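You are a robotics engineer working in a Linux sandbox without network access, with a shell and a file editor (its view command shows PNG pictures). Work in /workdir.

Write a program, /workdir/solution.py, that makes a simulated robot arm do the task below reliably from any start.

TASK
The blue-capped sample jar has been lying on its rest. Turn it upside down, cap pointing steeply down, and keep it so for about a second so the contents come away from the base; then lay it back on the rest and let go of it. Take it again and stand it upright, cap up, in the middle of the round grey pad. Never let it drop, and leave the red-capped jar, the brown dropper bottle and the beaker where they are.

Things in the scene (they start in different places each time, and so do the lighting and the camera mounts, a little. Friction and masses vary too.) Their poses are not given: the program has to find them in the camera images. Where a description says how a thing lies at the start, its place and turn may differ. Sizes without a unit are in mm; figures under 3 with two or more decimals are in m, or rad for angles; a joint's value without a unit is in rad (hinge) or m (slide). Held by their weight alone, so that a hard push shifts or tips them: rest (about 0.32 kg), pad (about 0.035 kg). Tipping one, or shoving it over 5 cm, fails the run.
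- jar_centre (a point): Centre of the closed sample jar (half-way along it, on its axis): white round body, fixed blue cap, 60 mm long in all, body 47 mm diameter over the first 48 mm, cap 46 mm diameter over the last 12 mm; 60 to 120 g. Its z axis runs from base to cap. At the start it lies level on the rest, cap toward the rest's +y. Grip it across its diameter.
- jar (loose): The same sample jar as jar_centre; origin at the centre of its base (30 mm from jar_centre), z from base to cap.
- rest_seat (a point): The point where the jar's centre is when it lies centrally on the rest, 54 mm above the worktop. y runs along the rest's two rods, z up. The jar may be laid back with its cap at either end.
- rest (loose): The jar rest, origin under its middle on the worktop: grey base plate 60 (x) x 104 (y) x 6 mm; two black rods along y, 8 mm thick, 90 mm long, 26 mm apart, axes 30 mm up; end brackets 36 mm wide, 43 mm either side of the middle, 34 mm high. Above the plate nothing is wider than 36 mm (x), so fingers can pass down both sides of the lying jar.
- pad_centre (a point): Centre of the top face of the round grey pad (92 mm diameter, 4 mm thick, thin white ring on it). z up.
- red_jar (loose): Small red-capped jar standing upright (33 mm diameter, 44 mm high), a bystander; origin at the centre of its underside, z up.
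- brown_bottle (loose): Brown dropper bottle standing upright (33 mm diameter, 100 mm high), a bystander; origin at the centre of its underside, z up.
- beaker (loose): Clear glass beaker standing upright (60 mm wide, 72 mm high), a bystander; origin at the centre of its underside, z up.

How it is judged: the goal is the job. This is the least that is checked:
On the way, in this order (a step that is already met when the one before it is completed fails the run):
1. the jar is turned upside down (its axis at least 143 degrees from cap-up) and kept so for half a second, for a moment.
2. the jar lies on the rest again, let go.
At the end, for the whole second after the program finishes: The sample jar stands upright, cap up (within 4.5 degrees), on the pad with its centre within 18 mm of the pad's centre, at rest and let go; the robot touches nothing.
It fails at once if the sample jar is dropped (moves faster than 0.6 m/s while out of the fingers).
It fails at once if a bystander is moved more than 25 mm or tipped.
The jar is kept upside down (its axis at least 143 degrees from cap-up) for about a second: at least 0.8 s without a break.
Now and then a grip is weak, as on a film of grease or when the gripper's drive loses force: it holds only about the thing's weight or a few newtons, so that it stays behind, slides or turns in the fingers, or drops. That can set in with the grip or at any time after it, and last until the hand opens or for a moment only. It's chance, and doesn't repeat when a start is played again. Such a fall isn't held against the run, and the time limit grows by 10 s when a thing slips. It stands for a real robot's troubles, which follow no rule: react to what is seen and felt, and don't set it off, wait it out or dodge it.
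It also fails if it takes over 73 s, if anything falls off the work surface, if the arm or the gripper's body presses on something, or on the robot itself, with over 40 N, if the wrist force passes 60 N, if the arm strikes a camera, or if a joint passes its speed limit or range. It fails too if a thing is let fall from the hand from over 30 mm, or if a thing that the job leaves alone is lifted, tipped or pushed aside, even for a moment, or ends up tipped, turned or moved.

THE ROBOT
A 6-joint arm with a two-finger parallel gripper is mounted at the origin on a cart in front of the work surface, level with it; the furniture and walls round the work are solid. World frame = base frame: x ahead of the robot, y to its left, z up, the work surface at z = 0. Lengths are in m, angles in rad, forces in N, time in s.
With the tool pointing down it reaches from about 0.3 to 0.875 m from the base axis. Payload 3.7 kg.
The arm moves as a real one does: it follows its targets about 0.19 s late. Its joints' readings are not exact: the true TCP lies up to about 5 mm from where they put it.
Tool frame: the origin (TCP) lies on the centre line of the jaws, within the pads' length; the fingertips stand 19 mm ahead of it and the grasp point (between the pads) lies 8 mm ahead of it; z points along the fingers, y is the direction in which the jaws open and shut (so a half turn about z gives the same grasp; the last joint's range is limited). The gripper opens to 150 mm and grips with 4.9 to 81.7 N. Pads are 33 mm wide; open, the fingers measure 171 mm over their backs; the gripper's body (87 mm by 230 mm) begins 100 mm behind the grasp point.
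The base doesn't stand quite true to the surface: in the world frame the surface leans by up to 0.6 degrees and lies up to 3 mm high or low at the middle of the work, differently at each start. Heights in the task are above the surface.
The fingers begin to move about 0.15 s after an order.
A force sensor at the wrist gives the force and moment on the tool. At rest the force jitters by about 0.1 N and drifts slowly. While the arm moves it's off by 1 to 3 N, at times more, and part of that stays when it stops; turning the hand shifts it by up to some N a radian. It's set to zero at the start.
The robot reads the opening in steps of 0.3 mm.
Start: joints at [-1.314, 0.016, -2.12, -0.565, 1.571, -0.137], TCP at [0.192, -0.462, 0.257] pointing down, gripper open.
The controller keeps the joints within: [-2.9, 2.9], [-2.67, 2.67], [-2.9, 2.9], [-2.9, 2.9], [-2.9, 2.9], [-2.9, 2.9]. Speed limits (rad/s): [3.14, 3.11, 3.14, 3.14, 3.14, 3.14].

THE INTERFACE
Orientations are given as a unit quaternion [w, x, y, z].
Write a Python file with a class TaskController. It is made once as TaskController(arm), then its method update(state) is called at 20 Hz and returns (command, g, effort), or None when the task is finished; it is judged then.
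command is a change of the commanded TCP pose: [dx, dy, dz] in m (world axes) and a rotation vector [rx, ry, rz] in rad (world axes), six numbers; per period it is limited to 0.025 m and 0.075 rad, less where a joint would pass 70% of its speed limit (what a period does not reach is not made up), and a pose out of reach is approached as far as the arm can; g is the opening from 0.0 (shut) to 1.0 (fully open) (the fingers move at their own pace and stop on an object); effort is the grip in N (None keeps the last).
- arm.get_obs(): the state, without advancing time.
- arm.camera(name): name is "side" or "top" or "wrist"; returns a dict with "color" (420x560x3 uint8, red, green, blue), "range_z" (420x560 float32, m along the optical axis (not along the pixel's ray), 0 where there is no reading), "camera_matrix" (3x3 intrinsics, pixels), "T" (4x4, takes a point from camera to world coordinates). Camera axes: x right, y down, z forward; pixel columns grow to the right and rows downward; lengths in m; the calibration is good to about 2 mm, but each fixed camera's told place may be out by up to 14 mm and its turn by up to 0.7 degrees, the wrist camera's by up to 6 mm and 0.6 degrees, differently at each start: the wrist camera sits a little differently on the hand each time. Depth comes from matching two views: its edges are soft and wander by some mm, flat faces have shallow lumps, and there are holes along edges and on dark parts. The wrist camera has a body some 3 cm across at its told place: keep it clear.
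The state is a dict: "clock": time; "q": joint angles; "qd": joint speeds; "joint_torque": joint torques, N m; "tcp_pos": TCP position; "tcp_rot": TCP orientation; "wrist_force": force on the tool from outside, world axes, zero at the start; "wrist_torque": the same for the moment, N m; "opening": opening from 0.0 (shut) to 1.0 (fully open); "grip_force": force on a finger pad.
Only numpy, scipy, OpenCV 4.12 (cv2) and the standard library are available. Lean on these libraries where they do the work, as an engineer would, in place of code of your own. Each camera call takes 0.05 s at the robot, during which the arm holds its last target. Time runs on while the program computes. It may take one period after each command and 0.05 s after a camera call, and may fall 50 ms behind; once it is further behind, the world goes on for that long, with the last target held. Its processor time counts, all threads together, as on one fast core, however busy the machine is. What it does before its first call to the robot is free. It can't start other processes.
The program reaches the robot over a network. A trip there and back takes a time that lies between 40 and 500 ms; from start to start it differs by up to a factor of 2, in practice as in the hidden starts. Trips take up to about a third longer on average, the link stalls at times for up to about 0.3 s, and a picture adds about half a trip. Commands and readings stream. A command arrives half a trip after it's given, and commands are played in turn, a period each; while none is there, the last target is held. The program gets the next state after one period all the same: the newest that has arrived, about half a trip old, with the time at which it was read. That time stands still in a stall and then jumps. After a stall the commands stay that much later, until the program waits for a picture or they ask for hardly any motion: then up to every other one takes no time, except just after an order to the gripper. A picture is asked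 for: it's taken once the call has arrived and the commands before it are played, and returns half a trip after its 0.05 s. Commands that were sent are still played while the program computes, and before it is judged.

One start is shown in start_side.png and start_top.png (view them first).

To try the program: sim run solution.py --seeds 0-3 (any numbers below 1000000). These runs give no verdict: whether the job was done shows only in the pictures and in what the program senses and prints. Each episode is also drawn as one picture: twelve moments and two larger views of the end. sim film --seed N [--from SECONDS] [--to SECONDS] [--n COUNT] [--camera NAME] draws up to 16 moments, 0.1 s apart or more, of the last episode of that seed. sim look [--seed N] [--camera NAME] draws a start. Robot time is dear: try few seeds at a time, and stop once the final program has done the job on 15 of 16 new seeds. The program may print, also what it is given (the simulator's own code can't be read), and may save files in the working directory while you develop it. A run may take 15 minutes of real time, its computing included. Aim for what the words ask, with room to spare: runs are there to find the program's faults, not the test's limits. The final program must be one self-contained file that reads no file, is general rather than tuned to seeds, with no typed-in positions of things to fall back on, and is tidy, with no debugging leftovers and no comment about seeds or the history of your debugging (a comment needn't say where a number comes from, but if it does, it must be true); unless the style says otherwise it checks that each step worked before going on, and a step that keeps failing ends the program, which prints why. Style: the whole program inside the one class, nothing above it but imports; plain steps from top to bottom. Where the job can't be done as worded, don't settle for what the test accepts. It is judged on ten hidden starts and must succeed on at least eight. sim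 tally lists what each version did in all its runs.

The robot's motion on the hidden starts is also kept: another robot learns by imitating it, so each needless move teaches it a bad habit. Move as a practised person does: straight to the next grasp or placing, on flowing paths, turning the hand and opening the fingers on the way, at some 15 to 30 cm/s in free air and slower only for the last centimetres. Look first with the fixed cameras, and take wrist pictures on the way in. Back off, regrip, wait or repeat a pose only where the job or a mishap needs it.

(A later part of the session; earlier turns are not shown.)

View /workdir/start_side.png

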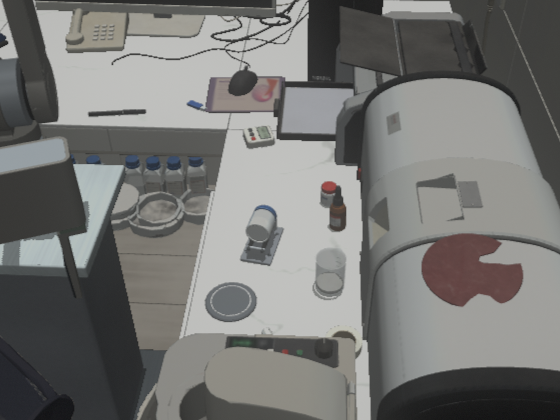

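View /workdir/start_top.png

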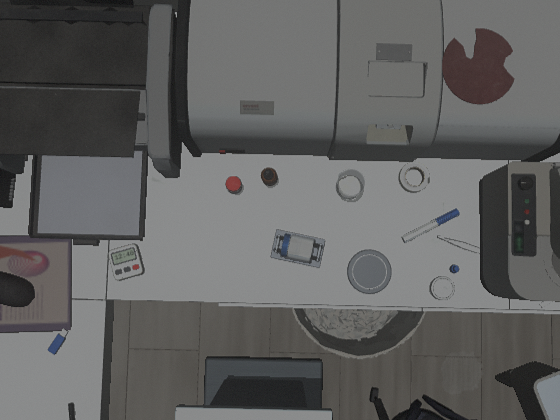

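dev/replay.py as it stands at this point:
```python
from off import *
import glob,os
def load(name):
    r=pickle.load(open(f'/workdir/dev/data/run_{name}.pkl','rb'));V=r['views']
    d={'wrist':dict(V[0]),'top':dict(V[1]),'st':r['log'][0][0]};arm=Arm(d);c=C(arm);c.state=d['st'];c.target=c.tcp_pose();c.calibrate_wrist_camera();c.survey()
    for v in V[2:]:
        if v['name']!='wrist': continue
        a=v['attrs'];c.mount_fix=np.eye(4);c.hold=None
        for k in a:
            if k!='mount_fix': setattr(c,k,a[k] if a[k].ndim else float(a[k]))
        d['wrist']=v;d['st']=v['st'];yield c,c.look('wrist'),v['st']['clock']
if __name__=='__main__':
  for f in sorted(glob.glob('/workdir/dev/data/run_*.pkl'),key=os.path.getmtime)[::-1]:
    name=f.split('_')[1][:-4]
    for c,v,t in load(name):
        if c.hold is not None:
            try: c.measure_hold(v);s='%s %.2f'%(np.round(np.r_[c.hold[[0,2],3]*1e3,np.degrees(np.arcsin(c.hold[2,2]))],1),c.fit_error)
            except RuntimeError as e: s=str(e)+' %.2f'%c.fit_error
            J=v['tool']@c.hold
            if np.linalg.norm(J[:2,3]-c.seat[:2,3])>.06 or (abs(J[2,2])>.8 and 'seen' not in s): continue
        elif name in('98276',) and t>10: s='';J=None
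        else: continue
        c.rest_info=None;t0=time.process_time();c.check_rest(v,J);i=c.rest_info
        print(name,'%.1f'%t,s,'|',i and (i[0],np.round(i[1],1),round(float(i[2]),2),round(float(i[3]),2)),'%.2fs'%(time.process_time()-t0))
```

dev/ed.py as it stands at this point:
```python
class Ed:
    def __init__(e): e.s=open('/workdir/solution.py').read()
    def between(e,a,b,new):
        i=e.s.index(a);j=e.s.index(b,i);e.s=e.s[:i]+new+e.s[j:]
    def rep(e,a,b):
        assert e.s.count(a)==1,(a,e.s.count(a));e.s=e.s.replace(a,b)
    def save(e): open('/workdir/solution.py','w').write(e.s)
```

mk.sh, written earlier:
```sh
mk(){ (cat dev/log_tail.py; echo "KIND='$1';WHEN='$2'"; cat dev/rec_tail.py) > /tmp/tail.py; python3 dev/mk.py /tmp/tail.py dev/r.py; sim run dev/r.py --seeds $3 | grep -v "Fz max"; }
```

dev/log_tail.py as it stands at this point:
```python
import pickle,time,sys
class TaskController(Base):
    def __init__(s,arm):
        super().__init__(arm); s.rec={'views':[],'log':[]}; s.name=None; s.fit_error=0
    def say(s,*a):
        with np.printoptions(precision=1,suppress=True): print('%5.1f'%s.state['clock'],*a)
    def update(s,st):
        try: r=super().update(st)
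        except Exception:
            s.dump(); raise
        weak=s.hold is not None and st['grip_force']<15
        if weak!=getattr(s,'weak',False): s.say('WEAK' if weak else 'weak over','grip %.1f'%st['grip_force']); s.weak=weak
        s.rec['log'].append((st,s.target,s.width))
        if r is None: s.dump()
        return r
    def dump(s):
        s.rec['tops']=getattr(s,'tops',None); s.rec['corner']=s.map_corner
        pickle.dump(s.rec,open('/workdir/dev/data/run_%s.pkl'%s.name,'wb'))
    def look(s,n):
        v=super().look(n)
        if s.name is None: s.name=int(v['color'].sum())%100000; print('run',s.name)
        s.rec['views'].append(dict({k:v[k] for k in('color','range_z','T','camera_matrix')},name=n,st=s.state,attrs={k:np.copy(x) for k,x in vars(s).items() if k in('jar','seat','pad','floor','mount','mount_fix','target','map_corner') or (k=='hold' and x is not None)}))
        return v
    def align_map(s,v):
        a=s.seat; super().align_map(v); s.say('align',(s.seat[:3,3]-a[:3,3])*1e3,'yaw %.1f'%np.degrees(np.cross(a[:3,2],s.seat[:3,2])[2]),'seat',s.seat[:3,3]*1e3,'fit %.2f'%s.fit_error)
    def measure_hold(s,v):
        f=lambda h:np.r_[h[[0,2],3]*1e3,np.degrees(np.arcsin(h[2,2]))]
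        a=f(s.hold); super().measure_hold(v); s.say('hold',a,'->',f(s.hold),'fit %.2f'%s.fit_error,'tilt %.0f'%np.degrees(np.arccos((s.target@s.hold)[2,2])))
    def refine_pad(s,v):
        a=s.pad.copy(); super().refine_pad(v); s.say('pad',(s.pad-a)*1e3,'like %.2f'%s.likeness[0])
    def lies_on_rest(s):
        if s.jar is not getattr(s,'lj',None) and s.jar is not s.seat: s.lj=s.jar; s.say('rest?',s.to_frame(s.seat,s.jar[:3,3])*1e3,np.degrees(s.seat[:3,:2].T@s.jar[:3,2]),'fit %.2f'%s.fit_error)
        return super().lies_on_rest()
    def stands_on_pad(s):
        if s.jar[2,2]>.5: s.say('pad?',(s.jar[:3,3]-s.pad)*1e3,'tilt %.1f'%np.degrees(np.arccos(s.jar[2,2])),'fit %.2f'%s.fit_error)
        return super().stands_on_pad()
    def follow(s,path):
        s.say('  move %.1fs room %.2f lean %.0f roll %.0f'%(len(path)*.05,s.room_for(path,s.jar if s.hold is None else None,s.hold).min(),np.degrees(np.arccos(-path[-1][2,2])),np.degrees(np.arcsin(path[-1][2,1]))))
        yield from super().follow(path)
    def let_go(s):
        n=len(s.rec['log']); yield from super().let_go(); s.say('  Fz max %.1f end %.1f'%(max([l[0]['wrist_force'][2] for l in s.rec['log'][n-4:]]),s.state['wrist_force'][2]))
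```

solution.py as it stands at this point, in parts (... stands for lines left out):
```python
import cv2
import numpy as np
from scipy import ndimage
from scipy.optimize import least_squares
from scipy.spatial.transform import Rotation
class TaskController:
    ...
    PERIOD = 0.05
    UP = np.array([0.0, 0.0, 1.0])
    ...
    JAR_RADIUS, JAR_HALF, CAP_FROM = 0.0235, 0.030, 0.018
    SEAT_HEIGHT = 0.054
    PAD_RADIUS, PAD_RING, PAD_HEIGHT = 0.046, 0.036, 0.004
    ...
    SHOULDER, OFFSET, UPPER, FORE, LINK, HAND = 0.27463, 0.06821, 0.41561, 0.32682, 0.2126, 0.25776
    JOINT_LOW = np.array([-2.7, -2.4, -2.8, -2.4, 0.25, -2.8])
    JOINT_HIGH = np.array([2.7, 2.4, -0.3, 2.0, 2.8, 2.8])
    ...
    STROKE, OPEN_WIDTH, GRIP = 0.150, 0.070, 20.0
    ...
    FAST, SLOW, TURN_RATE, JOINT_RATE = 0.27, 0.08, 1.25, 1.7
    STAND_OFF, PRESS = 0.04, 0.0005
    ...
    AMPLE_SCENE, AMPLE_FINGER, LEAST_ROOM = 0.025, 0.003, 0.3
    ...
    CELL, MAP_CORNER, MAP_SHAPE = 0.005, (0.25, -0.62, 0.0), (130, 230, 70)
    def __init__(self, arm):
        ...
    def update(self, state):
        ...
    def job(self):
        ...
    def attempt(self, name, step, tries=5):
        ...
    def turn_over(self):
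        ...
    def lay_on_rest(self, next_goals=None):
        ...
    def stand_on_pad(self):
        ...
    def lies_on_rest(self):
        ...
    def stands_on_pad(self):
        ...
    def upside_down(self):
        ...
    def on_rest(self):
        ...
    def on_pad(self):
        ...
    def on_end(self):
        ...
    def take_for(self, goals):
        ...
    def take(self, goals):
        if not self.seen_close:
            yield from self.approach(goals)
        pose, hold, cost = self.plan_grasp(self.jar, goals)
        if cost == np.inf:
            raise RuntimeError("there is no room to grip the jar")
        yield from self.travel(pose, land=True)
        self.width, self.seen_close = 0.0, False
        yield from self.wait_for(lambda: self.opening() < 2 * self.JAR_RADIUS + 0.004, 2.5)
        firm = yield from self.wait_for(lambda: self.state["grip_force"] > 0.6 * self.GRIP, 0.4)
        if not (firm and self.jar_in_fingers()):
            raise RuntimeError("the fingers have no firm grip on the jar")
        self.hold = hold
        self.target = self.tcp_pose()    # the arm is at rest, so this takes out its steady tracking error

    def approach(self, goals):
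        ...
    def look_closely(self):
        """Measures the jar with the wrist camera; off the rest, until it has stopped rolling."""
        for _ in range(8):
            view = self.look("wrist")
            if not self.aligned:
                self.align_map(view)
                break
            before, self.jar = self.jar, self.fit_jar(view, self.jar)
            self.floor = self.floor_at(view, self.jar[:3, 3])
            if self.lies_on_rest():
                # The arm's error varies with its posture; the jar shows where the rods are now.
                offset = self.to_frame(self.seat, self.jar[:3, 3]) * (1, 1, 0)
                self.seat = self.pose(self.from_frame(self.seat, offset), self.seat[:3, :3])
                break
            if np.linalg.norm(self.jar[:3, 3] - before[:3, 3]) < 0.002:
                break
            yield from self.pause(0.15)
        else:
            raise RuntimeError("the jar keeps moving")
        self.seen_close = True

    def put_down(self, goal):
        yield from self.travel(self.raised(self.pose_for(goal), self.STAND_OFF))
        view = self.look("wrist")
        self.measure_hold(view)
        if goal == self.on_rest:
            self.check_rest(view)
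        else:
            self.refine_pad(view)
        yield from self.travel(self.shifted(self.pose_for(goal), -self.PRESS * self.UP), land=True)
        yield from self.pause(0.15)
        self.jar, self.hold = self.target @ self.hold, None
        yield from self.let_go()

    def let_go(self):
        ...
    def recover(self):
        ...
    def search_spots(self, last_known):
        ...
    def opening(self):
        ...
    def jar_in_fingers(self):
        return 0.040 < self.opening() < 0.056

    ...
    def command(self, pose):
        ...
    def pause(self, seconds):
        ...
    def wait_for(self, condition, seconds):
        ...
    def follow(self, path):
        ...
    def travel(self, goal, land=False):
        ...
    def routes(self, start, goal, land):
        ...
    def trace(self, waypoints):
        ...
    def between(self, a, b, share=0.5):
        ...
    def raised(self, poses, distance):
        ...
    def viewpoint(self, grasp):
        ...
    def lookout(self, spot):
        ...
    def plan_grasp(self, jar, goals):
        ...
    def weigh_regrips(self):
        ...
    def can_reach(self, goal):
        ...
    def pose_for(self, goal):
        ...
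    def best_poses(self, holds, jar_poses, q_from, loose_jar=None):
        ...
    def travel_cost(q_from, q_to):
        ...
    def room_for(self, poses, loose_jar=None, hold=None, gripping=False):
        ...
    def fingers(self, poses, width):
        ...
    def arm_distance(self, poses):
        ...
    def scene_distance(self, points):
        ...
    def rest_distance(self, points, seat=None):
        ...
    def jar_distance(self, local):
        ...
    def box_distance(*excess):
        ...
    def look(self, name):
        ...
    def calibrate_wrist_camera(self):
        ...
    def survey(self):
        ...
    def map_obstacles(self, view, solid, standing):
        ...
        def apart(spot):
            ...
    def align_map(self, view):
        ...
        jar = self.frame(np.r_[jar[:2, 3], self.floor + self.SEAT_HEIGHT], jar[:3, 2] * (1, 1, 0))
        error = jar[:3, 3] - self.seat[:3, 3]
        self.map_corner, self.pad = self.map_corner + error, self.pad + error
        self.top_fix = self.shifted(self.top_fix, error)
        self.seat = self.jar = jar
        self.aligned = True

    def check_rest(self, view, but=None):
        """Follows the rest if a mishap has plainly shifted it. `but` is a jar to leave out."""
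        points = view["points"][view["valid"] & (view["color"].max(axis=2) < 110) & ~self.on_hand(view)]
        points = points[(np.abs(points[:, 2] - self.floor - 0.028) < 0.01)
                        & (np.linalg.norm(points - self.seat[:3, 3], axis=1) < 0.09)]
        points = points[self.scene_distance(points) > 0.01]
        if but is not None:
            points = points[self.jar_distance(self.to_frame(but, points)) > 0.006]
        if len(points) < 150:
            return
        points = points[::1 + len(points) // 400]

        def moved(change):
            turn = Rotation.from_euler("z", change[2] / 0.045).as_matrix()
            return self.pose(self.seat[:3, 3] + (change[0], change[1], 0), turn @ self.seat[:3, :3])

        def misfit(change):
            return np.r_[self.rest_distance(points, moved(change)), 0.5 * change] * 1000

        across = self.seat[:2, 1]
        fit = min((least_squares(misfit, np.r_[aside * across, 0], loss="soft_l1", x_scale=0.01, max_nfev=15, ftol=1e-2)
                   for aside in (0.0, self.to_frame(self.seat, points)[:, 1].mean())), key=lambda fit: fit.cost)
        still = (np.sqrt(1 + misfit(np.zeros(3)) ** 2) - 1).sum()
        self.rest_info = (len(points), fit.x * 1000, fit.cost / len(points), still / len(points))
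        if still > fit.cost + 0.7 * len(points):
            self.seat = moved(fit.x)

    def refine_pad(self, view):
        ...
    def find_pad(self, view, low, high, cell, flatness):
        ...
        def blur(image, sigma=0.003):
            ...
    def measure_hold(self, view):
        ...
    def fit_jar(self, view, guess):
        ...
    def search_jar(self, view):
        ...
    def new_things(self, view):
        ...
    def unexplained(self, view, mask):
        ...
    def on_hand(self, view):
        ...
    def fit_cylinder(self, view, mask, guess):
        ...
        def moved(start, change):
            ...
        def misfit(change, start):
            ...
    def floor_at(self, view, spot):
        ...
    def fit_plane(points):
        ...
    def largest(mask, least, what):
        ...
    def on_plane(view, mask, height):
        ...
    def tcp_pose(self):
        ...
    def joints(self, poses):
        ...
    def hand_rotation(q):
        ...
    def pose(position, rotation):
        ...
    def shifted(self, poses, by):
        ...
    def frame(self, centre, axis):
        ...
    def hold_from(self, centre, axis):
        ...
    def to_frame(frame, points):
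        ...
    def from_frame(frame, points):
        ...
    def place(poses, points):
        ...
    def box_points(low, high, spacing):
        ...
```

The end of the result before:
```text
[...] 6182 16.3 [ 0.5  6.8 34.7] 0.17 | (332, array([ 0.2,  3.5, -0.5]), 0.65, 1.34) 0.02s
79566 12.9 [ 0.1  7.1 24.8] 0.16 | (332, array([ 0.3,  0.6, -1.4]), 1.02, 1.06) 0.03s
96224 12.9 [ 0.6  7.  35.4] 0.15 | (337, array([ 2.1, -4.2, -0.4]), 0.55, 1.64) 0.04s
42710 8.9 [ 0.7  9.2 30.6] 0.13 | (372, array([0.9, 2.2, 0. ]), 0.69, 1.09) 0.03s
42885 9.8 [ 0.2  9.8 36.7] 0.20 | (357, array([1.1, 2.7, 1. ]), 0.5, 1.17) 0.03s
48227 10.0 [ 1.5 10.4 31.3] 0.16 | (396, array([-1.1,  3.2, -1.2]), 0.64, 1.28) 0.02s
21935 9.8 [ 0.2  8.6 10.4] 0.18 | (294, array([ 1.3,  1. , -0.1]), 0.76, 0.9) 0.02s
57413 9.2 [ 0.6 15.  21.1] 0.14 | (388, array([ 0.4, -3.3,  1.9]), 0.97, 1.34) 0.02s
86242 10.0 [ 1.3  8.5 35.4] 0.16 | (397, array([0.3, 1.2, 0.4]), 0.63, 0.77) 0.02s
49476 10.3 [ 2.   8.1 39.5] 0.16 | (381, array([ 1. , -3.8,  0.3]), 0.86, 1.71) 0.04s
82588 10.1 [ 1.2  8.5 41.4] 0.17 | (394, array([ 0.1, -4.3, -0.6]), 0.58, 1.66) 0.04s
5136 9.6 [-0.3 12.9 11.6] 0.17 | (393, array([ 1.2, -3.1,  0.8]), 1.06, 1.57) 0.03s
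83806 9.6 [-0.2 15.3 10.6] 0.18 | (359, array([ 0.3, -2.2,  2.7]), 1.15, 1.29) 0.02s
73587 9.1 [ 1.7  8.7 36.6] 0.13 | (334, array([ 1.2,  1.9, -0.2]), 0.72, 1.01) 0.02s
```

```bash
cd /workdir/dev; cat > i.py <<'E'
from replay import *
ims=[]
for c,v,t in load('98276'):
    if 25<t<26 or 16.9<t<17.1 or 7<t<8:
        local=c.to_frame(v['tool'],v['points'])
        between=(np.abs(local[...,1])<0.022)&(np.hypot(local[...,0],local[...,2])<0.075) if c.hold is not None else np.linalg.norm(v['points']-c.jar[:3,3],axis=-1)<.075
        m=c.largest(c.unexplained(v,between),150,'');col=v['color'].astype(float);b=(col[...,2]-col[...,0])/(col[...,2]+col[...,0]+10)
        im=v['color'][...,::-1].copy();im2=im.copy();im2[m]=(0,255,0);im2[m&(b>.2)]=(255,0,0)
        z=cv2.applyColorMap(np.uint8(np.clip((v['range_z']-.17)/.1*255,0,255)),cv2.COLORMAP_TURBO)
        ims+=[cv2.resize(x[180:330,230:390],None,fx=3,fy=3,interpolation=0) for x in(im,im2,z)]
        print(c.hold)
cv2.imwrite('/workdir/m.png',grid(ims,3))
E
python3 i.py
```

View /workdir/m.png

```text
[[ 0.5    0.    -0.866  0.   ]
 [-0.     1.     0.     0.   ]
 [ 0.866  0.     0.5    0.006]
 [ 0.     0.     0.     1.   ]]
None
[[ 0.5    0.    -0.866  0.   ]
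 [-0.     1.     0.     0.   ]
 [ 0.866  0.     0.5    0.012]
 [ 0.     0.     0.     1.   ]]
```

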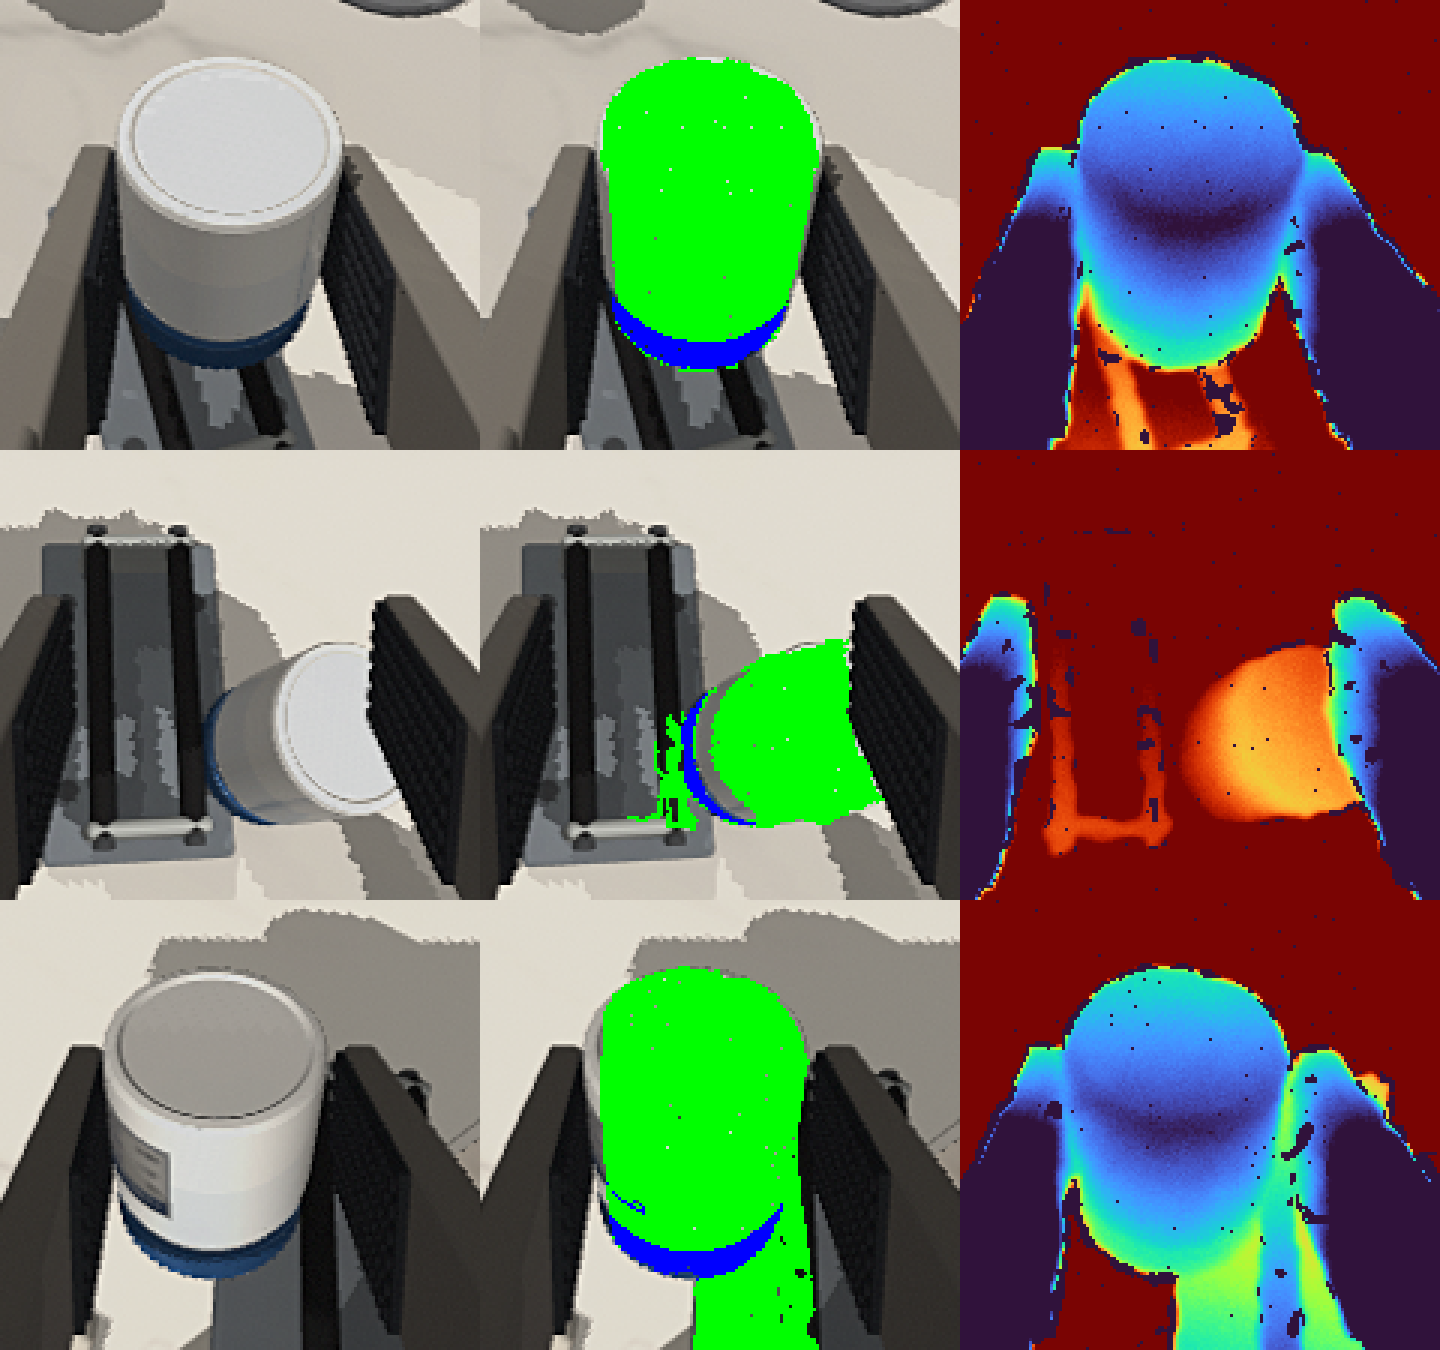

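```bash
cd /workdir; cat > dev/p9.py <<'E'
from ed import *
e=Ed()
e.rep("fit.cost + 0.7 * len(points)","fit.cost + 2.0 * len(points)")
e.rep("            self.check_rest(view)\n","            self.check_rest(view, view[\"tool\"] @ self.hold)\n")
e.rep("view, but=None):","view, jar):")
e.rep(" `but` is a jar to leave out.","")
e.rep('''        points = points[self.scene_distance(points) > 0.01]
        if but is not None:
            points = points[self.jar_distance(self.to_frame(but, points)) > 0.006]
''','''        points = points[(self.scene_distance(points) > 0.01) & (self.jar_distance(self.to_frame(jar, points)) > 0.006)]
''')
e.rep('''            self.floor = self.floor_at(view, self.jar[:3, 3])
''','''            self.floor = self.floor_at(view, self.jar[:3, 3])
            if not self.lies_on_rest():
                self.check_rest(view, self.jar)
''')
e.rep("0.040 < self.opening() < 0.056","0.042 < self.opening() < 0.050")
e.rep("self.opening() < 2 * self.JAR_RADIUS + 0.004, 2.5)","self.opening() < 0.050 or self.state[\"grip_force\"] > 2.0, 2.5)")
e.save()
s=open('/workdir/dev/log_tail.py').read()
s=s.replace("    def refine_pad","""    def check_rest(s,v,j):
        a=s.seat; super().check_rest(v,j)
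        if s.seat is not a: s.say('REST MOVED',(s.seat-a)[:3,3]*1e3)
    def refine_pad""").replace("np.arccos(-path[-1][2,2])","np.arccos(min(1,-path[-1][2,2]))")
open('/workdir/dev/log_tail.py','w').write(s)
s=open('/workdir/dev/rec_tail.py').read()
s=s.replace("t==0.55","t==0.7");open('/workdir/dev/rec_tail.py','w').write(s)
E
python3 dev/p9.py; . /tmp/mk.sh; mk drop upside_down 9,44,19,37
```

```text
seed 9: ran (22.71 s, 0.79 s of it while the program computed)
  peaks (forces smoothed over 0.04 s; joint_speed as a share of its limit): {'wrist_N': 7.31, 'joint_speed': 0.59}
  printed:
    run 2991
      0.3   move 2.3s room 1.86 lean 35 roll 0
      3.3 align [-12.5  -2.7  -1.5] yaw 0.2 seat [479.4 -58.2  52.5] fit 0.16
      3.3   move 1.1s room 1.11 lean 35 roll -0
      4.8   move 1.9s room 1.10 lean 46 roll 3
      7.8 MISPLACED drop
      8.8 hold [ 0.  6. 35.] -> [-26.1  24.   44. ] fit 0.19 tilt 177
      8.8   move 2.1s room 1.02 lean 44 roll -5
     11.2 hold [-26.1  24.   44. ] -> [-25.9  24.1  44.7] fit 0.16 tilt 91
     11.2   move 0.8s room 0.86 lean 45 roll -5
     12.6   move 2.3s room 0.86 lean 45 roll 5
     15.2 rest? [ 0.8 -0.  -0.5] [ 1.4 -2.8] fit 0.19
     15.2   move 0.8s room 2.08 lean 47 roll 5
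     16.5   move 2.1s room 2.07 lean 45 roll -0
     18.9 hold [  2.8   8.8 -45. ] -> [  2.3   8.4 -45.1] fit 0.19 tilt 0
     18.9 pad [-3.  -1.  -0.3] like 0.31
     18.9   move 0.9s room 1.38 lean 45 roll -0
     20.2   move 0.9s room 1.38 lean 45 roll -0
     21.4 pad [-1. -1.  0.] like 0.36
     21.4 pad? [ 1.7  0.8 30.4] tilt 2.5 fit 0.15
    Done: the jar stands on the pad.
seed 44: ran (24.17 s, 0.74 s of it while the program computed)
  peaks (forces smoothed over 0.04 s; joint_speed as a share of its limit): {'wrist_N': 5.12, 'joint_speed': 0.57}
  printed:
    run 98276
      0.3   move 2.4s room 2.08 lean 30 roll -5
      3.3 align [-11.5   2.7  -0.3] yaw 1.3 seat [508.5 -26.5  53.7] fit 0.20
      3.3   move 1.1s room 0.94 lean 30 roll -5
      5.1   move 1.9s room 0.94 lean 51 roll 3
      5.3 WEAK grip 12.6
      5.6 weak over grip 20.0
      8.1 MISPLACED drop
      9.1 hold [ 0.  6. 30.] -> [-27.   24.2  39.4] fit 0.18 tilt 177
      9.1   move 3.0s room 1.86 lean 39 roll 0
     12.3 hold [-27.   24.2  39.4] -> [-26.9  24.3  39.6] fit 0.18 tilt 90
     12.3   move 0.9s room 2.08 lean 40 roll -5
     13.9   move 1.9s room 1.55 lean 36 roll 10
     16.2 rest? [ 0.9 -1.6 -1.2] [-0.3  1.3] fit 0.23
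     16.2   move 0.8s room 1.03 lean 36 roll 10
     17.6   move 2.1s room 1.05 lean 55 roll 0
     20.0 hold [  3.3   8.3 -35. ] -> [  3.5   8.4 -35.4] fit 0.19 tilt 0
     20.0 pad [ 2.  -5.  -0.3] like 0.48
     20.0   move 0.9s room 1.04 lean 55 roll 0
     21.4   move 0.9s room 1.04 lean 55 roll 0
     22.7 pad [0. 0. 0.] like 0.32
     22.7 pad? [ 0.2 -0.3 30.1] tilt 1.2 fit 0.16
    Done: the jar stands on the pad.
seed 19: ran (36.37 s, 1.2 s of it while the program computed)
  peaks (forces smoothed over 0.04 s; joint_speed as a share of its limit): {'wrist_N': 5.73, 'joint_speed': 0.39}
  printed:
    run 39665
      0.5   move 2.1s room 2.08 lean 35 roll 0
      3.2 align [ -8.3 -13.1  -0. ] yaw -0.6 seat [ 496.8 -129.7   54. ] fit 0.21
      3.2   move 1.0s room 1.82 lean 35 roll 5
      4.8   move 1.9s room 0.86 lean 45 roll 1
      7.7 MISPLACED drop
    Mishap at 7.7 s while turning the jar upside down: the jar has slipped out of the fingers.
      9.1   move 1.1s room 1.18 lean 0 roll 0
     10.4 rest? [ 24.1   0.9 120.8] [-57.3   0.3] fit 0.40
     10.4   move 1.2s room 1.70 lean 48 roll -0
     11.9 rest? [ 23.2   0.8 120.9] [-57.3  -0.5] fit 0.22
     11.9   move 0.8s room 1.65 lean 48 roll 1
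     13.3   move 2.1s room 0.90 lean 40 roll 0
     15.8 hold [  0.   6. -40.] -> [ -0.2   6.3 -40.4] fit 0.18 tilt 90
     15.8   move 0.8s room 1.03 lean 40 roll 0
     17.2   move 1.7s room 1.03 lean 30 roll 0
     19.2 rest? [ 0.5 -0.6  0.1] [0.6 1.1] fit 0.14
     19.2   move 0.9s room 2.08 lean 34 roll -0
     20.6   move 1.8s room 0.91 lean 45 roll 0
     23.4 hold [ 0.  6. 35.] -> [-0.1  6.1 34.7] fit 0.17 tilt 170
     23.4   move 1.6s room 0.92 lean 35 roll -0
     25.2 hold [-0.1  6.1 34.7] -> [-0.1  6.  34.9] fit 0.19 tilt 90
     25.2   move 0.8s room 2.08 lean 35 roll -0
     26.6   move 1.8s room 1.19 lean 40 roll -0
     28.7 rest? [ 1.3  0.1 -0.2] [1.2 0.2] fit 0.21
     28.7   move 0.9s room 1.17 lean 41 roll -5
     30.2   move 2.0s room 1.18 lean 50 roll -0
     32.4 hold [  3.1   8.6 -40. ] -> [  2.6   8.6 -39.9] fit 0.20 tilt 0
     32.4 pad [-1.  19.   0.8] like 0.32
     32.4   move 0.9s room 1.16 lean 50 roll -0
     33.8   move 0.9s room 1.17 lean 50 roll -0
     34.9 pad [ 0.  -1.   0.2] like 0.27
     34.9 pad? [ 0.5  0.6 30.1] tilt 1.2 fit 0.16
    Done: the jar stands on the pad.
seed 37: ran (21.26 s, 0.55 s of it while the program computed)
  peaks (forces smoothed over 0.04 s; joint_speed as a share of its limit): {'wrist_N': 16.68, 'joint_speed': 0.59}
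  printed:
    run 18680
      0.3   move 1.9s room 2.08 lean 35 roll -0
      2.6 align [-7.9 -0.9 -1.8] yaw -0.4 seat [ 419.  -146.3   52.2] fit 0.21
      2.6   move 1.1s room 2.08 lean 35 roll -0
      4.2   move 1.9s room 1.86 lean 46 roll 4
      7.2 MISPLACED drop
      8.2 hold [ 0.  6. 35.] -> [-25.2  23.1  44.8] fit 0.27 tilt 176
      8.2   move 2.0s room 2.06 lean 45 roll -0
     10.4 hold [-25.2  23.1  44.8] -> [-25.2  23.2  44.9] fit 0.19 tilt 90
     10.4   move 0.8s room 2.00 lean 45 roll -0
     11.7   move 1.9s room 2.02 lean 35 roll 5
     13.7 rest? [ 0.1  0.3 -0.9] [ 2.4 -0.5] fit 0.21
     13.7   move 0.9s room 2.06 lean 38 roll 5
     15.1   move 2.1s room 2.06 lean 55 roll -0
     17.3 hold [  3.3   8.3 -35. ] -> [  3.1   8.3 -35.2] fit 0.20 tilt 0
     17.3 pad [ 0.   2.  -1.4] like 0.29
     17.3   move 0.9s room 1.66 lean 55 roll -0
     18.7   move 0.9s room 1.66 lean 55 roll -0
     19.8 pad [-1.  -5.   0.1] like 0.31
     19.8 pad? [ 1.5  5.5 30.4] tilt 2.0 fit 0.17
    Done: the jar stands on the pad.
seed 9 drawn, picture: /workdir/pics/film_93_9.png
seed 19 drawn, picture: /workdir/pics/film_93_19.png
seed 37 drawn, picture: /workdir/pics/film_93_37.png
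seed 44 drawn, picture: /workdir/pics/film_93_44.png
4 run
```

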